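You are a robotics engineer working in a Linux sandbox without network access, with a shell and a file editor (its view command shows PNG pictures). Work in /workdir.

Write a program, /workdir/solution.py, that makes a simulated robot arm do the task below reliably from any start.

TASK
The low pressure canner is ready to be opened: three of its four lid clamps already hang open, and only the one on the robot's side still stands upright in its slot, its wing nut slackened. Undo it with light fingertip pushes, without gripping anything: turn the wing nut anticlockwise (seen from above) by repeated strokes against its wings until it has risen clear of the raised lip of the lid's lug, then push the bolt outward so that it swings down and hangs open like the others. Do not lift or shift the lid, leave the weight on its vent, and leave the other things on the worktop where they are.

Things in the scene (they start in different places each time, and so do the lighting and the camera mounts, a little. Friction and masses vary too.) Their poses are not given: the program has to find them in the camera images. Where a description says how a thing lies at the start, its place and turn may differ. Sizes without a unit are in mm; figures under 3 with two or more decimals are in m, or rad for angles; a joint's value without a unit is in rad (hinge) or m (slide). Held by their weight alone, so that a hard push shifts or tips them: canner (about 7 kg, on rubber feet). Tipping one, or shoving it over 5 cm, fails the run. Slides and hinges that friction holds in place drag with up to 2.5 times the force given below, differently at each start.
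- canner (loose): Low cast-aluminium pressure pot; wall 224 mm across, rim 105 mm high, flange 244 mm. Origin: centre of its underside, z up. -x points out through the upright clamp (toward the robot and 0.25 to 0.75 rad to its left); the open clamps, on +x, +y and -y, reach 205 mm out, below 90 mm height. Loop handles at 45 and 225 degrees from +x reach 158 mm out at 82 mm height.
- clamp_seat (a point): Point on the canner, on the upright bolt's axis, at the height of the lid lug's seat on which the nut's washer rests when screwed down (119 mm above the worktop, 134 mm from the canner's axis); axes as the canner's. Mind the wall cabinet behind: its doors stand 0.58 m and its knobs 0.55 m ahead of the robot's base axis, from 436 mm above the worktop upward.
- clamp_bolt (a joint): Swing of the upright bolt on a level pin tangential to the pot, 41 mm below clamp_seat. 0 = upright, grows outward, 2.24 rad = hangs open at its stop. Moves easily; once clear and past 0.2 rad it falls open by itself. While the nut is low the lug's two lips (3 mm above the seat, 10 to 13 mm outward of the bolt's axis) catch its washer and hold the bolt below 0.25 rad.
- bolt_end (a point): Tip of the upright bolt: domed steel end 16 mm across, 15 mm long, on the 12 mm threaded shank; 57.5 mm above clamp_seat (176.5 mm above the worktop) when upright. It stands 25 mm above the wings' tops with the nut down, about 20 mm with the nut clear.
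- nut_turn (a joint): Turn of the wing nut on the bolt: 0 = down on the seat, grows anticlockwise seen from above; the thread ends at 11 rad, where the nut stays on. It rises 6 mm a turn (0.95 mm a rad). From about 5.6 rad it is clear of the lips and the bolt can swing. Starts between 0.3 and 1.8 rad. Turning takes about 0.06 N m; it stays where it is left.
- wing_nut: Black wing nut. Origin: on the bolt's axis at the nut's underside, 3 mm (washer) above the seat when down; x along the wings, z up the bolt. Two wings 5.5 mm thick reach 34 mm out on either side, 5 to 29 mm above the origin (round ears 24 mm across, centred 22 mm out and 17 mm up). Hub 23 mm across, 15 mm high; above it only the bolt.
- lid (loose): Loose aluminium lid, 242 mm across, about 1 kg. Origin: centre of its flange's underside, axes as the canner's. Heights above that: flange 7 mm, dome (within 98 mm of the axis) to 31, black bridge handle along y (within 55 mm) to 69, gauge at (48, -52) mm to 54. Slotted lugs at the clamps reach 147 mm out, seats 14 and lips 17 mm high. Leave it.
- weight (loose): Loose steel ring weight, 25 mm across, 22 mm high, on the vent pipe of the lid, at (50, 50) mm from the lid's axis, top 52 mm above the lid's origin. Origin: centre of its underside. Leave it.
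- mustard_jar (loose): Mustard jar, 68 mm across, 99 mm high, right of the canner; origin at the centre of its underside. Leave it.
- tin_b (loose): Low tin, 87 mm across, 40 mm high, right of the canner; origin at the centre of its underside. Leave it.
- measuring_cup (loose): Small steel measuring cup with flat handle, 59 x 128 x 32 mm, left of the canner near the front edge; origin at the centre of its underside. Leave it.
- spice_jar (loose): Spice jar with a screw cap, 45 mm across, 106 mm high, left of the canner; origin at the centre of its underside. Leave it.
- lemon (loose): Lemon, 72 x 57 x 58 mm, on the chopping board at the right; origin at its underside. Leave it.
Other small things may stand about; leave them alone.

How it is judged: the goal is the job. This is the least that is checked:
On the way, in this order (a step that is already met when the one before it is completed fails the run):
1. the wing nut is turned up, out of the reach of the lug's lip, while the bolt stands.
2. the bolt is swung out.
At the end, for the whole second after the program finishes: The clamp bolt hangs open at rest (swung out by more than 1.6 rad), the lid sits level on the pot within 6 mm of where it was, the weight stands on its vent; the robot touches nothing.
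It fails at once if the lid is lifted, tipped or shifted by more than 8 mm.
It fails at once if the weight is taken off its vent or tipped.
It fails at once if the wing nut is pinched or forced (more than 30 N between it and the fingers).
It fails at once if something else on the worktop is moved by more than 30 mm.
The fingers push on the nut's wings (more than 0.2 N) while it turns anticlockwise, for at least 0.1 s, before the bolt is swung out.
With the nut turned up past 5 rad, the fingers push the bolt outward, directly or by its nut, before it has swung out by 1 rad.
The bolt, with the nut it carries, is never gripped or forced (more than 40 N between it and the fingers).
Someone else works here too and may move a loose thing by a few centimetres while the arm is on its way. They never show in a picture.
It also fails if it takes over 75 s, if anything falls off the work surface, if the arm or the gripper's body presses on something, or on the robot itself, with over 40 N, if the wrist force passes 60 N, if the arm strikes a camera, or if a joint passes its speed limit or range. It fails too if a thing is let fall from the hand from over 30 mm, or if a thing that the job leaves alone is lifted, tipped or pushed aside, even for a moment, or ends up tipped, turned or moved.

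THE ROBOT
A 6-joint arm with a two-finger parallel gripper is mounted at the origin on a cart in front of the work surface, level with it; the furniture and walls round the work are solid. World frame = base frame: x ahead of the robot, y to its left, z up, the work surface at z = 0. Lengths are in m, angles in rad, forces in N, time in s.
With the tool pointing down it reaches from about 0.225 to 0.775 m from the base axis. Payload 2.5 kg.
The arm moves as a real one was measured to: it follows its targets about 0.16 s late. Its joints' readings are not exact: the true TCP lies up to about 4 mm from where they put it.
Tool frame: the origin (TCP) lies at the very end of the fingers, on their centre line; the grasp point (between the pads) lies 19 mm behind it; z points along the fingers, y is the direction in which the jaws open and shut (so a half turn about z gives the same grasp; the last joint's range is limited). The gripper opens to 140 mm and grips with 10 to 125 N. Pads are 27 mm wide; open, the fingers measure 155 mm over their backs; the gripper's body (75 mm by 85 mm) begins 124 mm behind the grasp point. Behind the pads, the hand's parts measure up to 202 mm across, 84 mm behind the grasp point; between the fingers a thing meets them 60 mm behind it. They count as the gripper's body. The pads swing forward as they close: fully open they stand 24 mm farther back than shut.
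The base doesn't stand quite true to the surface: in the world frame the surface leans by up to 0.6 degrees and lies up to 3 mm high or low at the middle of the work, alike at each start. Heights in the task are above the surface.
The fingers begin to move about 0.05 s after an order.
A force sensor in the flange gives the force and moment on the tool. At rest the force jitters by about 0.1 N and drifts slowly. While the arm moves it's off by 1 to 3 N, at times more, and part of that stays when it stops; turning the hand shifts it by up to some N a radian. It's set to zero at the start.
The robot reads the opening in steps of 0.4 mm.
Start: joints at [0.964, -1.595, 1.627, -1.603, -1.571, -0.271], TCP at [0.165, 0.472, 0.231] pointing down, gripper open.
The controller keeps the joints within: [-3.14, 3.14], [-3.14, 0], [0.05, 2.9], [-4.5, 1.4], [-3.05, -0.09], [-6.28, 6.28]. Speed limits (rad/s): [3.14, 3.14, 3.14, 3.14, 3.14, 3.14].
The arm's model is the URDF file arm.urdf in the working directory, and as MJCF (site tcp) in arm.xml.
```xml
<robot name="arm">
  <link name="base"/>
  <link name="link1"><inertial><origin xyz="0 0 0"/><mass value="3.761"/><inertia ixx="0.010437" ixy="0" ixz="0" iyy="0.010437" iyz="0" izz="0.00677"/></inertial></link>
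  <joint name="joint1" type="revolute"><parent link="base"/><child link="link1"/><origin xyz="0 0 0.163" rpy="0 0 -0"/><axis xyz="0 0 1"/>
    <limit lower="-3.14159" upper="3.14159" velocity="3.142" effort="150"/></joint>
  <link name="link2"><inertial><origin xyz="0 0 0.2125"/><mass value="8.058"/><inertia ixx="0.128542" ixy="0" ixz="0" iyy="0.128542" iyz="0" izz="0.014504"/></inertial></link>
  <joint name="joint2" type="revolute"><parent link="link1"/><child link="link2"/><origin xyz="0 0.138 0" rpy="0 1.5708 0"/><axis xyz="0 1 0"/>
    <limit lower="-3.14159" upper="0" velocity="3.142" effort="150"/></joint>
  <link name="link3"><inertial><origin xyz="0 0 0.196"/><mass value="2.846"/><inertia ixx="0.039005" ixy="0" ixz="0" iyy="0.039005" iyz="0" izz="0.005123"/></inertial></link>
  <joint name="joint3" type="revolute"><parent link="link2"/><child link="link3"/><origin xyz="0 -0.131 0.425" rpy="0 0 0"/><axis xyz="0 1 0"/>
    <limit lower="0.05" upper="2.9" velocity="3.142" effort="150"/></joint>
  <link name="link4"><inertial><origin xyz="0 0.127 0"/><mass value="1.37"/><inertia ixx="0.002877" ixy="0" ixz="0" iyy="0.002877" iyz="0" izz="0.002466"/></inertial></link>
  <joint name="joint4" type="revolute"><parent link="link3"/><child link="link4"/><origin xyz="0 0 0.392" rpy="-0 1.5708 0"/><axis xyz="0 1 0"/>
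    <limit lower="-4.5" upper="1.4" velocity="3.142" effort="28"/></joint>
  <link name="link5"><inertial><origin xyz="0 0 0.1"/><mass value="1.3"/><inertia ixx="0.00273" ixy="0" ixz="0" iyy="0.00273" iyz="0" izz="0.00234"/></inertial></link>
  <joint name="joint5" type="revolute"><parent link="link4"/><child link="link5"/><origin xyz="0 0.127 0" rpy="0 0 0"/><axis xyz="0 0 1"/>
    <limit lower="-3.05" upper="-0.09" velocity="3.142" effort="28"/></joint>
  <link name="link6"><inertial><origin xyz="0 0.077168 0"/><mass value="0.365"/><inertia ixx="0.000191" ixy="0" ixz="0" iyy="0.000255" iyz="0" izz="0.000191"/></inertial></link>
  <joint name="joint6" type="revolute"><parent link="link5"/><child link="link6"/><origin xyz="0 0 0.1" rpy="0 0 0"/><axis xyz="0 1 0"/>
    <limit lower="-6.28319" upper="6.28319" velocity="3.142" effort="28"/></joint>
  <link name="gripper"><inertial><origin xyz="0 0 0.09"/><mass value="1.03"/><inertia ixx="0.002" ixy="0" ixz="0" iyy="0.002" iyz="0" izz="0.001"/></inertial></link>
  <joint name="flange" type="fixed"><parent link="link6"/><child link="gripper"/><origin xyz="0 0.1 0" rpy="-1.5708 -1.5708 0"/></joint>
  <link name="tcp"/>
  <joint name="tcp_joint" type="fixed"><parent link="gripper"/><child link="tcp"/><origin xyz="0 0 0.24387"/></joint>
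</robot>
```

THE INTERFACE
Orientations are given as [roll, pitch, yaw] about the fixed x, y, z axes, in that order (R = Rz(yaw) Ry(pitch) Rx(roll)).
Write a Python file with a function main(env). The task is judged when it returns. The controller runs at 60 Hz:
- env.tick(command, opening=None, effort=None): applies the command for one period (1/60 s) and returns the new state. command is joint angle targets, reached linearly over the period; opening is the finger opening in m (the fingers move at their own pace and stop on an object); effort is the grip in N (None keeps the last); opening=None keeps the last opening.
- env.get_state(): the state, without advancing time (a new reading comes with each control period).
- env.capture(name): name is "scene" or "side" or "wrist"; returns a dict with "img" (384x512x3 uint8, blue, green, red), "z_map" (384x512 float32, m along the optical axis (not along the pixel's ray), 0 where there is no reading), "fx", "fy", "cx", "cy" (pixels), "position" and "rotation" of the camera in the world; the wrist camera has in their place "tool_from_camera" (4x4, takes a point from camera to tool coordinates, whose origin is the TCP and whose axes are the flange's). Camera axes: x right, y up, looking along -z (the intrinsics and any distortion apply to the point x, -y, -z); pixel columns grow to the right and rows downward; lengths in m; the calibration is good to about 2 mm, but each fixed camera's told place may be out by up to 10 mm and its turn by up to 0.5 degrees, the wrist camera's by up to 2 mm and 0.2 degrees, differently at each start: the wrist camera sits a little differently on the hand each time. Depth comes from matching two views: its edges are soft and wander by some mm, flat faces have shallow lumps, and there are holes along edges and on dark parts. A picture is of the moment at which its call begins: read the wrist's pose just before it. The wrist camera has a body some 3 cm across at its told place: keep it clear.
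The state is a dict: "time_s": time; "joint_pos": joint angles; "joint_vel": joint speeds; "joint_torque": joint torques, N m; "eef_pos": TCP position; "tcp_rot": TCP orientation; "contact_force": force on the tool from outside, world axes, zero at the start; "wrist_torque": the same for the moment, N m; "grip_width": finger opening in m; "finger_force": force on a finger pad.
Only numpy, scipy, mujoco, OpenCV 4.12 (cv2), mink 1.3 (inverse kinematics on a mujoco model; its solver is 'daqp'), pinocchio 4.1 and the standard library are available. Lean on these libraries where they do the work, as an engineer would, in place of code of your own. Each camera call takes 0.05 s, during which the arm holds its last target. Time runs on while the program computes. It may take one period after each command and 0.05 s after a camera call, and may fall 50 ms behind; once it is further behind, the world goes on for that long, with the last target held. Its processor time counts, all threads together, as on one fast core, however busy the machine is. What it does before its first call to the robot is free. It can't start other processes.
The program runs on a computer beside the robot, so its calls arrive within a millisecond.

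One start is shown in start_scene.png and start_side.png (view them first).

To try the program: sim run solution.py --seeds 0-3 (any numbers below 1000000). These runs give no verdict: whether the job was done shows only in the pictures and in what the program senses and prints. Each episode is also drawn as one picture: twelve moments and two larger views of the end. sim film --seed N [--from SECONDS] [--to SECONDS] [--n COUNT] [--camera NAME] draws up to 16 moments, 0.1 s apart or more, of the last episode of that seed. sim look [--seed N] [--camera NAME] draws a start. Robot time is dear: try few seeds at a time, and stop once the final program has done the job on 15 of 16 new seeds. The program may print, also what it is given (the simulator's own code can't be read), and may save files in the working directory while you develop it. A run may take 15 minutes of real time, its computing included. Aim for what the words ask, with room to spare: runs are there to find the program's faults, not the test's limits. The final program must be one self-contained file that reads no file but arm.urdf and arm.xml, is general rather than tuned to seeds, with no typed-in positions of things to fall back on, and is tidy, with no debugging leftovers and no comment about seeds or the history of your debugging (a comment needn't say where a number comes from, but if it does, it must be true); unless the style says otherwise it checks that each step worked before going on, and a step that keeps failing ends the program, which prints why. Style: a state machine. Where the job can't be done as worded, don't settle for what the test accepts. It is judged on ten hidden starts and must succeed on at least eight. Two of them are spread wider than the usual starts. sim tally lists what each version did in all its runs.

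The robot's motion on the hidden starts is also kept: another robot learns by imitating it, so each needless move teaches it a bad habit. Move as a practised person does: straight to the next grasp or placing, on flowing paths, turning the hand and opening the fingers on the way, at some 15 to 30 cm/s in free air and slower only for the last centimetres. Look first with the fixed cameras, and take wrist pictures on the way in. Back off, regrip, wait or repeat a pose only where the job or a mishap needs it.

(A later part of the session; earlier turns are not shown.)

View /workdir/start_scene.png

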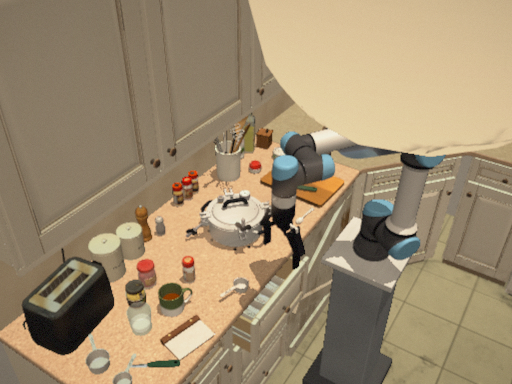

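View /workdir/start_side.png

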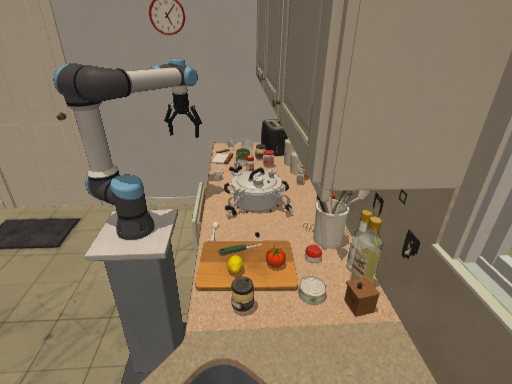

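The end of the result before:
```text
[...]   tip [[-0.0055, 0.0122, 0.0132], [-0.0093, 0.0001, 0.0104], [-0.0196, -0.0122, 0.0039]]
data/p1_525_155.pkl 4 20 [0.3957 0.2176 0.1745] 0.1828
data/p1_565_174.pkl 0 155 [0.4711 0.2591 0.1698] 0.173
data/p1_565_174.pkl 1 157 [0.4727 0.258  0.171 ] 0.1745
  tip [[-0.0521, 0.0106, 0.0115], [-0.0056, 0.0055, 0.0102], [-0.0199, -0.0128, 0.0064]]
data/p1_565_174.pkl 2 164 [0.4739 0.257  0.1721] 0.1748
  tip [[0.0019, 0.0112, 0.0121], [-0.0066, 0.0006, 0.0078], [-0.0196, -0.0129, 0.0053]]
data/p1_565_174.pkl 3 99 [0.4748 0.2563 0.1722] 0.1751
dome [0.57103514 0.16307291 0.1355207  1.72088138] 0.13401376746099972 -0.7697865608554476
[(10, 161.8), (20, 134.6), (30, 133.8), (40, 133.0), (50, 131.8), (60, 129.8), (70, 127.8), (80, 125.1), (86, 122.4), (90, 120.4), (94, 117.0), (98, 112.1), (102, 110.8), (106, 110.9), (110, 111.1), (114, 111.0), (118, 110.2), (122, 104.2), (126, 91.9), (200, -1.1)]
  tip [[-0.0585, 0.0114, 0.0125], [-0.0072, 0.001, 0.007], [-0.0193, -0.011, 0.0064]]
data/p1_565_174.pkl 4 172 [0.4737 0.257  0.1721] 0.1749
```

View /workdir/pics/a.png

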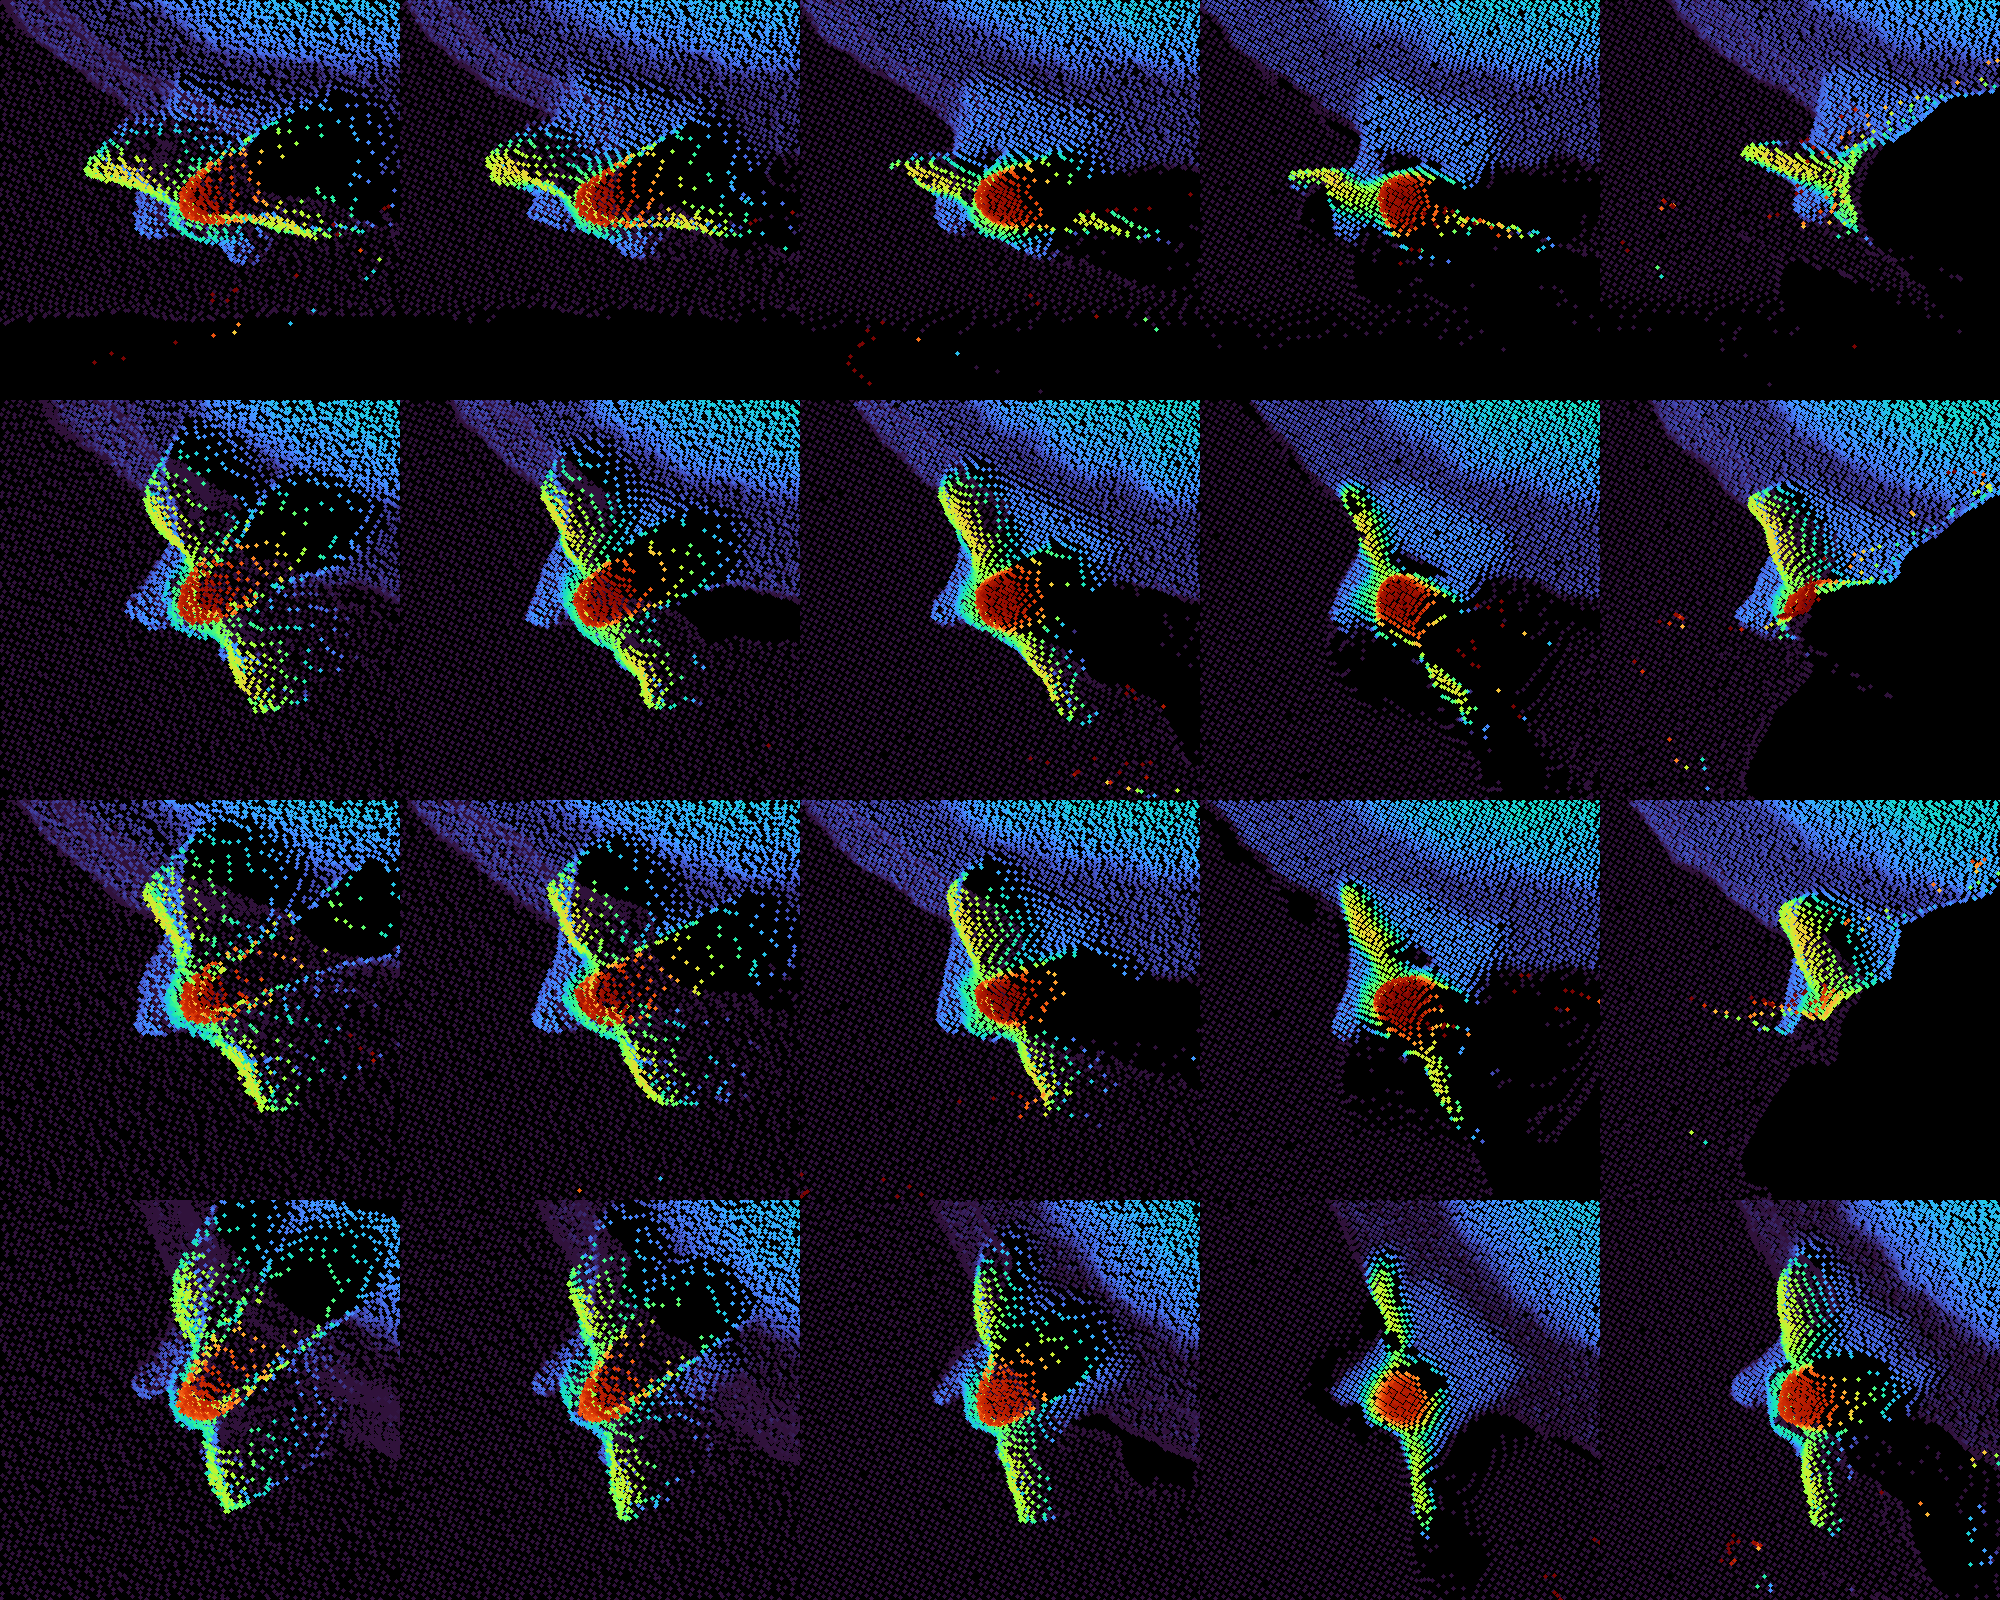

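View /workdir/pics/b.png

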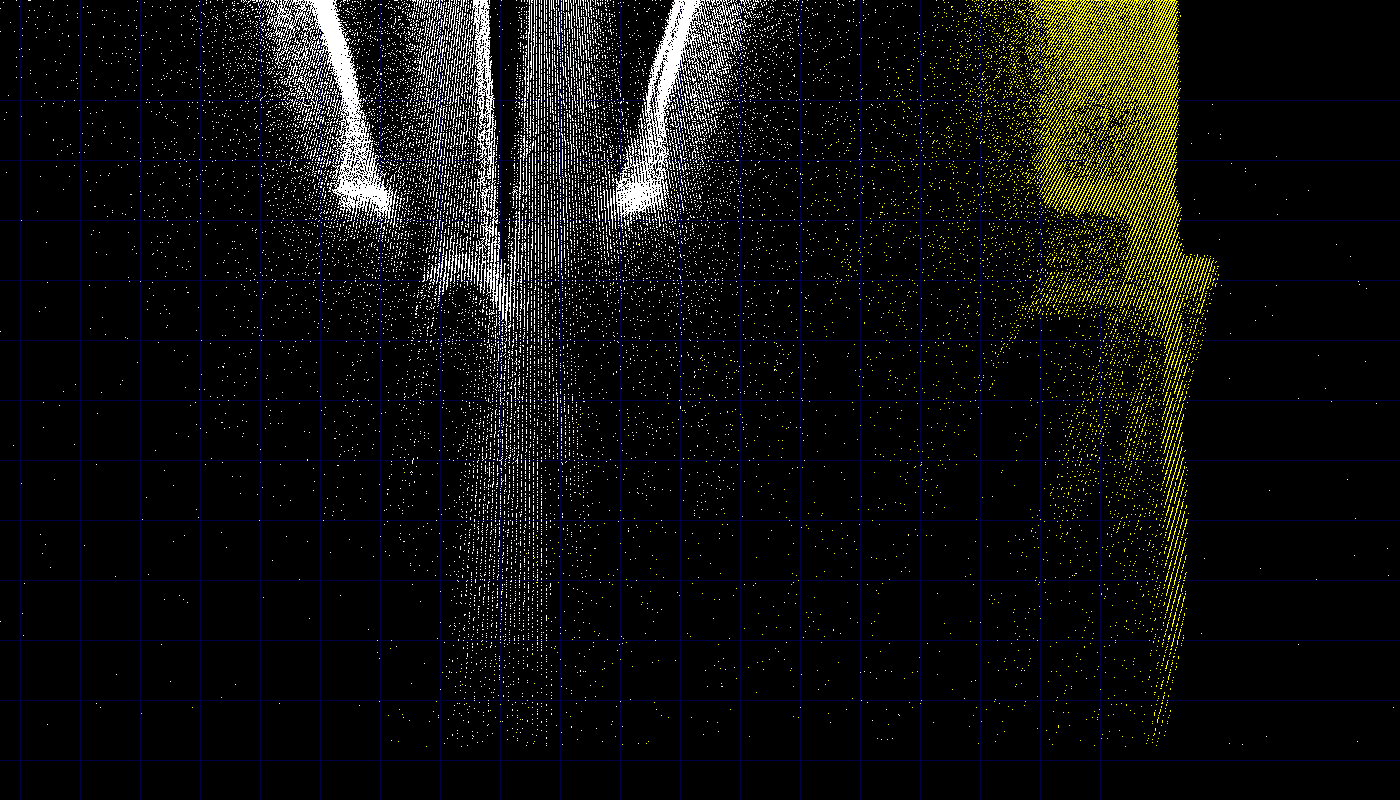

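```bash
cd /workdir; cat > solution.py <<'E'
"""Undo the last clamp of a pressure canner with fingertip pushes.

The shut fingers serve as one fingertip. Each stroke carries a wing of the nut through
the half turn in which the push presses the bolt inward, so that the bolt keeps standing.
Once the nut is seen to be clear of the lips, the bolt's end is pushed outward.

    SURVEY -> APPROACH -> STROKE -> PUSH -> VERIFY -> DONE
                           |  ^
                          RETURN            any mishap -> RECOVER -> APPROACH

Paths are laid out in the clamp frame: origin at the clamp's seat, x toward the canner's
axis, z up. Units are m, rad, N and s.
"""
from collections import Counter, deque
from dataclasses import dataclass
from enum import Enum, auto

import cv2
import mink
import mujoco
import numpy as np
from scipy.interpolate import CubicSpline
from scipy.optimize import least_squares
from scipy.spatial.transform import Rotation

DT = 1 / 60

# The canner; heights are above the clamp's seat.
WORKTOP_Z = -0.119
SEAT_RADIUS = 0.134
MEAN_YAW = -0.5                 # middle of the range in which the canner is turned
BOLT_TOP = 0.0575
LID_PROFILE = 1e-3 * np.array([[0, 20, 40, 50, 60, 70, 80, 86, 90, 94, 98, 102],
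                               [17, 16.4, 14.8, 13.4, 11.6, 9.6, 7, 4.1, 1.8, -2.8, -6.1, -7]])
WEIGHT_TOP = np.array([SEAT_RADIUS + 0.050, 0.050, 0.038])
WING_REACH = 0.034
WING_HALF_THICKNESS = 0.00275
WING_TOP = 0.032                # with the nut screwed down
NUT_RISE = 0.00095              # per radian
MEAN_START_TURN = 1.05
CLEAR_TURN = 5.9                # the washer passes the lips from about 5.6
THREAD_END = 11.0

# The wall cabinet's knobs and lower edge, and the room that the wrist needs round its axis.
CABINET_X, CABINET_Z = 0.55, 0.436
WRIST_ROOM = 0.065
MAX_LEAN = 0.17

# The fingertip and its paths, in the clamp frame.
FINGER_HALF = np.array([0.0075, 0.0135])
STROKE_KNOTS = 1e-3 * np.array([[-33, 34], [-31.5, 15], [-27, -3], [-25, -16], [-19.5, -26.5],
                                [-7.5, -31.5], [7.5, -31.5], [20.5, -26], [30, -14]])
WING_OVERLAP = 0.015            # how far below the wings' tops the fingertip strokes
WING_GAP = 0.007                # room kept to a wing that is not being pushed
HOVER_Z = BOLT_TOP + 0.010
PUSH_Z = BOLT_TOP - 0.0105      # on the bolt's end, yet above the arc of the inner wing
PUSH_END_X = -0.019

FREE_SPEED, NEAR_SPEED, LAND_SPEED, TOUCH_SPEED = 0.25, 0.15, 0.09, 0.06
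FORCE_LIMIT = 15.0
MAX_VISITS = 4                  # of any one state


class Mishap(Exception):
    """A step did not go as planned; it may be tried again."""


class GiveUp(Exception):
    """The job cannot be finished."""


# ---------------------------------------------------------------- geometry

def pose(position, rpy):
    matrix = np.eye(4)
    matrix[:3, :3] = Rotation.from_euler("xyz", rpy).as_matrix()
    matrix[:3, 3] = position
    return matrix


def transform(matrix, points):
    return np.asarray(points) @ matrix[:3, :3].T + matrix[:3, 3]


def level_distance(points, centre=(0, 0)):
    return np.hypot(points[..., 0] - centre[0], points[..., 1] - centre[1])


def wrap_half_turn(angle, lowest=-np.pi / 2):
    return (angle - lowest) % np.pi + lowest


def wing_top(turn):
    return WING_TOP + NUT_RISE * turn


@dataclass
class Canner:
    centre: np.ndarray          # on the canner's axis, at the height of the seat
    yaw: float

    @property
    def clamp_frame(self):
        return pose(self.centre, [0, 0, self.yaw]) @ pose([-SEAT_RADIUS, 0, 0], [0, 0, 0])

    @property
    def seat(self):
        return self.clamp_frame[:3, 3]

    def local(self, points):
        return transform(np.linalg.inv(self.clamp_frame), points)

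    def hand_goal(self, point):
        """Hand's [x, y, z, yaw, lean] for a fingertip position in the clamp frame.

        The hand leans back toward the robot only if the cabinet is in the wrist's way.
        """
        frame = self.clamp_frame
        farthest = transform(frame, [*STROKE_KNOTS[-1], PUSH_Z])
        lean = (farthest[0] + WRIST_ROOM - CABINET_X) / (CABINET_Z - farthest[2])
        return np.r_[transform(frame, point), self.yaw + np.pi / 2, np.clip(lean, 0, MAX_LEAN)]


def stroke_path(wing_angle):
    """Fingertip's level path from just behind a wing, turned wing_angle past outward."""
    length = np.r_[0, np.cumsum(level_distance(np.diff(STROKE_KNOTS, axis=0)))]
    path = CubicSpline(length, STROKE_KNOTS, bc_type="natural")(np.linspace(0, length[-1], 80))
    wing = -np.outer(np.linspace(0, WING_REACH, 18), [np.cos(wing_angle), np.sin(wing_angle)])
    gaps = level_distance(np.maximum(abs(wing - path[:, None]) - FINGER_HALF, 0)).min(axis=1)
    first_close = np.argmax(gaps < WING_HALF_THICKNESS + WING_GAP)
    return path[max(first_close - 1, 0):]


def at_height(path, z):
    return np.column_stack([path, np.broadcast_to(z, len(path))])


# ---------------------------------------------------------------- perception

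def camera_points(picture):
    z = picture["z_map"]
    v, u = np.ogrid[:z.shape[0], :z.shape[1]]
    return np.dstack([(u - picture["cx"]) / picture["fx"] * z,
                      (picture["cy"] - v) / picture["fy"] * z, -z])


def fixed_cloud(picture):
    points = camera_points(picture)[picture["z_map"] > 0]
    return transform(pose(picture["position"], picture["rotation"]), points)


def wrist_cloud(picture, tool_pose):
    """World points of a wrist picture, without the hand and its blurred outline."""
    valid = picture["z_map"] > 0
    points = cv2.transform(camera_points(picture), picture["tool_from_camera"][:3])
    x, y, z = np.moveaxis(points, -1, 0)
    hand = valid & ((z < -0.055) | ((z < 0.002) & (abs(x) < 0.016) & (abs(y) < 0.010)))
    hand = cv2.dilate(hand.astype(np.uint8), np.ones((9, 9), np.uint8)) > 0
    return transform(tool_pose, points[valid & ~hand])


def find_lid(cloud, min_share):
    """Rough centre of the lid: a free-standing disc of its size, at its height."""
    cell = 0.01
    x_edges, y_edges = np.arange(0.1, 0.9, cell), np.arange(-0.8, 0.8, cell)
    band = cloud[abs(cloud[:, 2] + WORKTOP_Z - 0.003) < 0.022]
    filled = np.histogram2d(band[:, 0], band[:, 1], [x_edges, y_edges])[0] > 0
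    radius = cell * np.hypot(*np.mgrid[-17:18, -17:18])
    disc, surround = radius < 0.12, (radius > 0.14) & (radius < 0.17)
    share = cv2.filter2D(filled.astype(np.float32), -1, (1.0 * disc - surround) / disc.sum(),
                         borderType=cv2.BORDER_CONSTANT)
    i, j = np.unravel_index(share.argmax(), share.shape)
    if share[i, j] < min_share:
        return None
    return np.array([x_edges[i] + cell / 2, y_edges[j] + cell / 2, -WORKTOP_Z])


def fit_lid(cloud):
    """Centre of the lid at seat height, from a fit of its profile to a wrist cloud."""
    rough = find_lid(cloud, min_share=0.25)
    if rough is None:
        return None

    def height_error(fit, points):
        profile = np.interp(level_distance(points, fit), *LID_PROFILE)
        return points[:, 2] - fit[2] - (points[:, :2] - fit[:2]) @ fit[3:] - profile

    band = cloud[abs(cloud[:, 2] - rough[2] - 0.004) < 0.022][::11]
    fit = np.r_[rough, 0, 0]
    for scale in (0.003, 0.001):
        points = band[level_distance(band, fit) < 0.113]
        fit = least_squares(height_error, fit, args=(points,), loss="cauchy", f_scale=scale,
                            x_scale="jac", ftol=1e-4, max_nfev=15).x
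    return fit[:3] if np.median(abs(height_error(fit, points))) < 0.0015 else None


def find_bolt_end(cloud, centre):
    """World position of the standing bolt's domed end, or None if it is not in full view."""
    high = cloud[abs(cloud[:, 2] - centre[2] - BOLT_TOP) < 0.006]
    ring = high[abs(level_distance(high, centre) - SEAT_RADIUS - 0.008) < 0.025]
    if len(ring) < 40:
        return None
    dome = ring[level_distance(ring, np.median(ring, axis=0)) < 0.010]
    return dome.mean(axis=0) if len(dome) >= 40 else None


def find_wing_angle(local, top):
    """Direction of the wings, up to a half turn, from points centred on the bolt."""
    radius = level_distance(local)
    ears = local[(radius > 0.016) & (radius < WING_REACH + 0.003)
                 & (abs(local[:, 2] - top + 0.003) < 0.007)]
    if len(ears) < 12:
        return None
    angles = np.arctan2(ears[:, 1], ears[:, 0])
    trials = np.linspace(0, np.pi, 64, endpoint=False)
    offsets = wrap_half_turn(angles - trials[:, None])
    agree = abs(offsets) < 0.2
    best = agree.sum(axis=1).argmax()
    return trials[best] + offsets[best, agree[best]].mean() if agree[best].sum() >= 12 else None


def hangs_open(local):
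    """Whether the bolt shows below its pin, outside the pot, and nowhere higher."""
    lane = local[(abs(local[:, 1]) < 0.012) & (local[:, 0] > -0.105) & (local[:, 0] < -0.025)]
    height = lane[:, 2] - WORKTOP_Z
    return np.sum((height > 0.015) & (height < 0.080)) > 60 and np.sum(height > 0.090) < 30


def weight_in_place(local):
    return np.sum(np.linalg.norm(local - WEIGHT_TOP, axis=1) < 0.012) > 40


# ---------------------------------------------------------------- motion

class Hand:
    """Leads the shut hand along polylines; a sliding window rounds corners, starts and stops.

    A move returns while the arm is still on its way, so that the next one flows on from it.
    """
    WINDOW = np.hanning(17)[1:-1]

    def __init__(self, env):
        self.arm = mink.Configuration(mujoco.MjModel.from_xml_path("arm.xml"))
        self.task = mink.FrameTask("tcp", "site", position_cost=1, orientation_cost=1)
        self.limits = [mink.ConfigurationLimit(self.arm.model)]
        self.env = env
        self.state = env.get_state()
        self.arm.update(self.state["joint_pos"])
        self.lead = np.r_[self.position, self.state["tcp_rot"][2], 0]
        self.trail = deque(maxlen=len(self.WINDOW))
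        self.forces = deque([self.state["contact_force"]], maxlen=3)
        self.guarded = True
        self.halt()

    @property
    def position(self):
        return self.state["eef_pos"]

    def halt(self):
        """Drop what is left of the motion and hold the present position."""
        self.lead = np.r_[self.position, self.lead[3:]]
        self.trail.extend([self.lead] * len(self.WINDOW))

    def tick(self):
        self.trail.append(self.lead)
        *position, yaw, lean = np.average(self.trail, axis=0, weights=self.WINDOW)
        target = pose(position, [0, -lean, 0]) @ pose([0, 0, 0], [np.pi, 0, yaw])
        self.task.set_target(mink.SE3.from_matrix(target))
        velocity = mink.solve_ik(self.arm, [self.task], DT, "daqp", limits=self.limits)
        self.arm.integrate_inplace(velocity, DT)
        self.state = self.env.tick(self.arm.q, opening=0.0, effort=40)
        self.forces.append(self.state["contact_force"])
        force = np.linalg.norm(np.mean(self.forces, axis=0))
        if self.guarded and force > FORCE_LIMIT:
            self.halt()
            raise Mishap(f"the fingers met a resistance of {force:.0f} N")

    def move(self, goals, speed, until=lambda: False):
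        path = np.vstack([self.lead, goals])
        legs = np.diff(path, axis=0) * [1, 1, 1, 0.1, 0.25]     # a turn counts as an arc
        length = np.r_[0, np.cumsum(np.linalg.norm(legs, axis=1))]
        ticks = max(round(length[-1] / (speed * DT)), 1)
        for along in np.linspace(0, length[-1], ticks + 1)[1:]:
            self.lead = np.array([np.interp(along, length, column) for column in path.T])
            self.tick()
            if until():
                return

    def rest(self, seconds):
        for _ in range(round(seconds / DT)):
            self.tick()

    def look(self):
        state = self.env.get_state()
        return wrist_cloud(self.env.capture("wrist"), pose(state["eef_pos"], state["tcp_rot"]))


# ---------------------------------------------------------------- the job

class State(Enum):
    SURVEY = auto()
    APPROACH = auto()
    STROKE = auto()
    RETURN = auto()
    PUSH = auto()
    VERIFY = auto()
    RECOVER = auto()
    DONE = auto()


class Job:
    def __init__(self, env):
        self.env = env
        self.hand = Hand(env)
        self.canner = None
        self.lid_before = None      # the lid's centre just before the first touch
        self.turn = MEAN_START_TURN
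        self.turn_known = False

    def run(self):
        steps = {State.SURVEY: self.survey, State.APPROACH: self.approach,
                 State.STROKE: self.stroke, State.RETURN: self.swing_back,
                 State.PUSH: self.push, State.VERIFY: self.verify, State.RECOVER: self.recover}
        visits = Counter()
        state, trouble = State.SURVEY, "the nut does not come clear"
        while state is not State.DONE:
            visits[state] += 1
            if visits[state] > MAX_VISITS:
                raise GiveUp(f"{state.name} was tried {MAX_VISITS} times; {trouble}")
            try:
                state = steps[state]()
            except Mishap as mishap:
                print(f"{state.name}: {mishap}")
                state, trouble = State.RECOVER, str(mishap)

    # Helpers

    @property
    def wing_angle(self):
        """How far the wing to be pushed next has turned past pointing outward."""
        return wrap_half_turn(self.turn, lowest=-0.35)

    def move(self, points, speed, **options):
        goal = self.canner.hand_goal(np.zeros(3))
        world = transform(self.canner.clamp_frame, np.atleast_2d(points))
        self.hand.move([np.r_[point, goal[3:]] for point in world], speed, **options)

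    def hover_point(self):
        entry = stroke_path(self.wing_angle)[0]
        return np.array([entry[0] - 0.012, entry[1] + 0.003, HOVER_Z])

    def read_nut(self, cloud):
        """Update the nut's turn, which only grows, and by less than a half turn a picture."""
        angle = find_wing_angle(self.canner.local(cloud), wing_top(self.turn))
        if angle is None:
            return False
        self.turn = wrap_half_turn(angle, self.turn - (0.5 if self.turn_known else np.pi / 2))
        self.turn_known = True
        return True

    def read_clamp(self, cloud):
        """Update the canner's pose and the nut's turn; tell whether all of it was seen."""
        centre = fit_lid(cloud)
        if centre is None:
            return False
        self.canner.centre = centre
        bolt_end = find_bolt_end(cloud, centre)
        if bolt_end is None:
            return False
        inward = centre - bolt_end
        self.canner.yaw = np.arctan2(inward[1], inward[0])
        return self.read_nut(cloud)

    # States

    def survey(self):
        """Find the canner with the fixed cameras."""
        clouds = [fixed_cloud(self.env.capture(name)) for name in ("scene", "side")]
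        centre = find_lid(np.vstack(clouds), min_share=0.5)
        if centre is None:
            raise Mishap("the fixed cameras do not show the canner")
        self.canner = Canner(centre, MEAN_YAW)
        return State.APPROACH

    def approach(self):
        """Come in above the first wing, correcting the course from wrist pictures."""
        self.move(self.hover_point(), FREE_SPEED,
                  until=lambda: level_distance(self.hand.position, self.canner.seat) < 0.17)
        self.read_clamp(self.hand.look())
        for _ in range(MAX_VISITS):
            self.move(self.hover_point(), NEAR_SPEED)
            expected = self.canner.seat
            if not self.read_clamp(self.hand.look()):
                raise Mishap("the wrist camera does not show the upright clamp")
            if np.linalg.norm(self.canner.seat - expected) < 0.008:
                if self.lid_before is None:
                    self.lid_before = self.canner.centre
                return State.STROKE
        raise Mishap("the wrist pictures disagree about the clamp's place")

    def stroke(self):
        """Drop behind the outer wing and carry it round until it points inward."""
        print(f"stroke from a turn of {self.turn:.2f} rad")
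        end_turn = self.turn - self.wing_angle + np.pi
        if end_turn > THREAD_END:
            raise GiveUp("another stroke would force the nut against the end of its thread")
        path = at_height(stroke_path(self.wing_angle), wing_top(self.turn) - WING_OVERLAP)
        self.move(path[0] + [0, 0.001, WING_OVERLAP + WING_GAP], NEAR_SPEED)
        self.move(path[0], LAND_SPEED)
        early = path[:, 0] < 0.008
        self.move(path[early], TOUCH_SPEED)
        self.read_nut(self.hand.look())     # midway, as a full half turn looks like none
        self.move(path[~early], TOUCH_SPEED)
        self.move(path[-1] + [[0.002, 0, 0], [0.002, -0.006, 0.003]], TOUCH_SPEED)
        return State.PUSH if end_turn > CLEAR_TURN else State.RETURN

    def swing_back(self):
        """Rise and go back round the bolt and over the next wing, checking the stroke."""
        z = wing_top(self.turn + np.pi / 2) + WING_GAP
        self.move([[0.022, -0.031, z - 0.011], [0.006, -0.036, z - 0.004], [-0.010, -0.035, z],
                   [-0.024, -0.028, z], [-0.031, -0.012, z]], NEAR_SPEED)
        if not self.read_clamp(self.hand.look()):
            raise Mishap("the clamp is not seen standing after the stroke")
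        self.move([*stroke_path(self.wing_angle)[0], z], NEAR_SPEED)
        return State.STROKE

    def push(self):
        """Rise behind the bolt's end and, if the nut is clear, push it outward."""
        self.move([0.030, -0.019, PUSH_Z], LAND_SPEED)
        if not self.read_nut(self.hand.look()):
            raise Mishap("the wings are not seen after the stroke")
        if self.turn < CLEAR_TURN:
            return State.RETURN
        print(f"nut clear at a turn of {self.turn:.2f} rad")
        self.move([[0.029, -0.006, PUSH_Z], [0.024, 0, PUSH_Z]], LAND_SPEED)
        self.move([PUSH_END_X, 0, PUSH_Z], TOUCH_SPEED)
        self.move([PUSH_END_X - 0.008, -0.008, HOVER_Z + 0.010], LAND_SPEED)
        return State.VERIFY

    def verify(self):
        """Let the bolt come to rest, then check it, the lid and the weight."""
        self.hand.rest(0.7)
        cloud = self.hand.look()
        local = self.canner.local(cloud)
        if not hangs_open(local):
            raise Mishap("the bolt does not hang open")
        centre = fit_lid(cloud)
        if centre is None or np.linalg.norm(centre - self.lid_before) > 0.006:
            raise GiveUp("the bolt hangs open, but the lid is not seen where it was")
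        if not weight_in_place(local):
            raise GiveUp("the bolt hangs open, but the weight is not seen on its vent")
        print("done: the bolt hangs open; lid and weight are in place")
        return State.DONE

    def recover(self):
        """Rise clear of the clamp and take a fresh look at it from above."""
        if self.canner is None:
            return State.SURVEY
        x, y, z = self.canner.local(self.hand.lead[:3])
        self.hand.guarded = False
        self.move([x, y, max(z, HOVER_Z + 0.010)], LAND_SPEED)
        self.move([-0.020, -0.050, HOVER_Z + 0.030], NEAR_SPEED)
        self.hand.rest(0.4)
        self.hand.guarded = True
        cloud = self.hand.look()
        if not self.read_clamp(cloud) and self.lid_before is not None:
            return State.VERIFY
        return State.APPROACH


def main(env):
    job = Job(env)
    try:
        job.run()
    except GiveUp as reason:
        print(f"stopped: {reason}")
E
cat > t1.py <<'E'
from solution import *
import pickle,glob,time
for f in sorted(glob.glob('data/p1_*')):
    d=pickle.load(open(f,'rb'));print(f)
    for s,c in d['w']:
        t=time.process_time()
        cl=wrist_cloud(c,pose(s['eef_pos'],s['tcp_rot']));ce=fit_lid(cl)
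        if ce is None: print('nolid');continue
        b=find_bolt_end(cl,ce)
        if b is None: print(ce.round(4),'nobolt');continue
        C=Canner(ce,np.arctan2(*(ce-b)[1::-1]));a=find_wing_angle(C.local(cl),wing_top(1))
        print(ce.round(4),round(C.yaw,3),C.seat.round(4),C.local(b).round(4),a and round(a,2),C.local(s['eef_pos']).round(3),hangs_open(C.local(cl)),weight_in_place(C.local(cl)),round(time.process_time()-t,3))
for a in np.arange(-.3,2.8,.3):print(round(a,1),stroke_path(a)[0].round(4))
E
OMP_NUM_THREADS=1 python t1.py
```

```text
data/p1_425_275.pkl
[0.4285 0.2815 0.1188] -0.297 [0.3004 0.3207 0.1188] [0.0007 0.     0.0554] 1.57 [-0.125  0.072  0.115] False False 0.183
[0.4296 0.2812 0.1194] -0.296 [0.3014 0.3203 0.1194] [-0.0006 -0.      0.0555] 1.59 [-0.084  0.044  0.117] False True 0.114
[0.4299 0.2807 0.1201] -0.297 [0.3017 0.3199 0.1201] [0.0006 0.     0.0556] 1.57 [-0.045  0.018  0.118] False True 0.068
[0.4299 0.2803 0.1207] -0.301 [0.302  0.3201 0.1207] [0.0017 0.     0.0555] 1.51 [-0.006 -0.009  0.119] False True 0.054
[0.4306 0.2806 0.12  ] nobolt
data/p1_475_285.pkl
[0.4675 0.2878 0.1192] -0.468 [0.3479 0.3483 0.1192] [-0.0001  0.      0.0557] 0.97 [-0.154  0.013  0.115] False False 0.039
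[0.4685 0.2879 0.12  ] -0.461 [0.3485 0.3476 0.12  ] [0.0002 0.     0.0559] 0.94 [-0.099  0.001  0.116] False True 0.038
[0.4693 0.2874 0.1206] -0.462 [0.3493 0.3472 0.1206] [0.0009 0.     0.0558] 0.91 [-0.047 -0.012  0.117] False True 0.05
[0.4698 0.2869 0.121 ] -0.461 [0.3498 0.3465 0.121 ] [ 0.0017 -0.      0.0555] 0.94 [ 0.004 -0.024  0.119] False True 0.039
[0.4701 0.2878 0.1204] -0.479 [0.3512 0.3495 0.1204] [0.0019 0.     0.055 ] 0.81 [-0.024  0.023  0.085] False True 0.037
data/p1_525_155.pkl
[0.5143 0.1678 0.1194] -0.339 [0.3879 0.2124 0.1194] [0.0007 0.     0.055 ] 0.81 [-0.207  0.117  0.114] False False 0.044
[0.5153 0.1674 0.1205] -0.33 [0.3886 0.2108 0.1205] [ 0.0002 -0.      0.0552] 0.76 [-0.132  0.074  0.116] False False 0.052
[0.5166 0.1661 0.1215] -0.328 [0.3898 0.2092 0.1215] [0.0014 0.     0.0555] 0.74 [-0.062  0.031  0.117] False True 0.043
[0.5175 0.1648 0.1221] -0.325 [0.3905 0.2076 0.1221] [0.0022 0.     0.0554] 0.75 [ 0.007 -0.013  0.118] False True 0.045
[0.5172 0.1658 0.1213] nobolt
data/p1_565_174.pkl
[0.5681 0.1642 0.1155] -0.775 [0.4723 0.2579 0.1155] [-0.0013  0.      0.0552] 0.97 [-0.261 -0.06   0.118] False False 0.042
[0.5692 0.1642 0.1167] -0.771 [0.4731 0.2576 0.1167] [-0.0003  0.      0.0556] 0.96 [-0.171 -0.059  0.119] False False 0.047
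[0.5703 0.1635 0.1174] -0.77 [0.474  0.2567 0.1174] [-0.0001  0.      0.0555] 0.96 [-0.086 -0.059  0.121] False True 0.054
[0.5705 0.1629 0.1179] -0.773 [0.4745 0.2564 0.1179] [0.0003 0.     0.0554] 0.94 [ 0.001 -0.06   0.122] False True 0.042
[0.5712 0.1632 0.1175] -0.766 [0.4747 0.2561 0.1175] [-0.0014  0.      0.0558] 0.9 [-0.042 -0.02   0.088] False True 0.044
-0.3 [-0.033  0.034]
0.0 [-0.0326  0.0233]
0.3 [-0.0319  0.0173]
0.6 [-0.0303  0.0099]
0.9 [-0.0286  0.004 ]
1.2 [-0.0263 -0.0078]
1.5 [-0.0197 -0.0263]
1.8 [-0.0147 -0.0295]
2.1 [-0.0087 -0.0313]
2.4 [-0.0025 -0.0321]
2.7 [ 0.0065 -0.0317]
```

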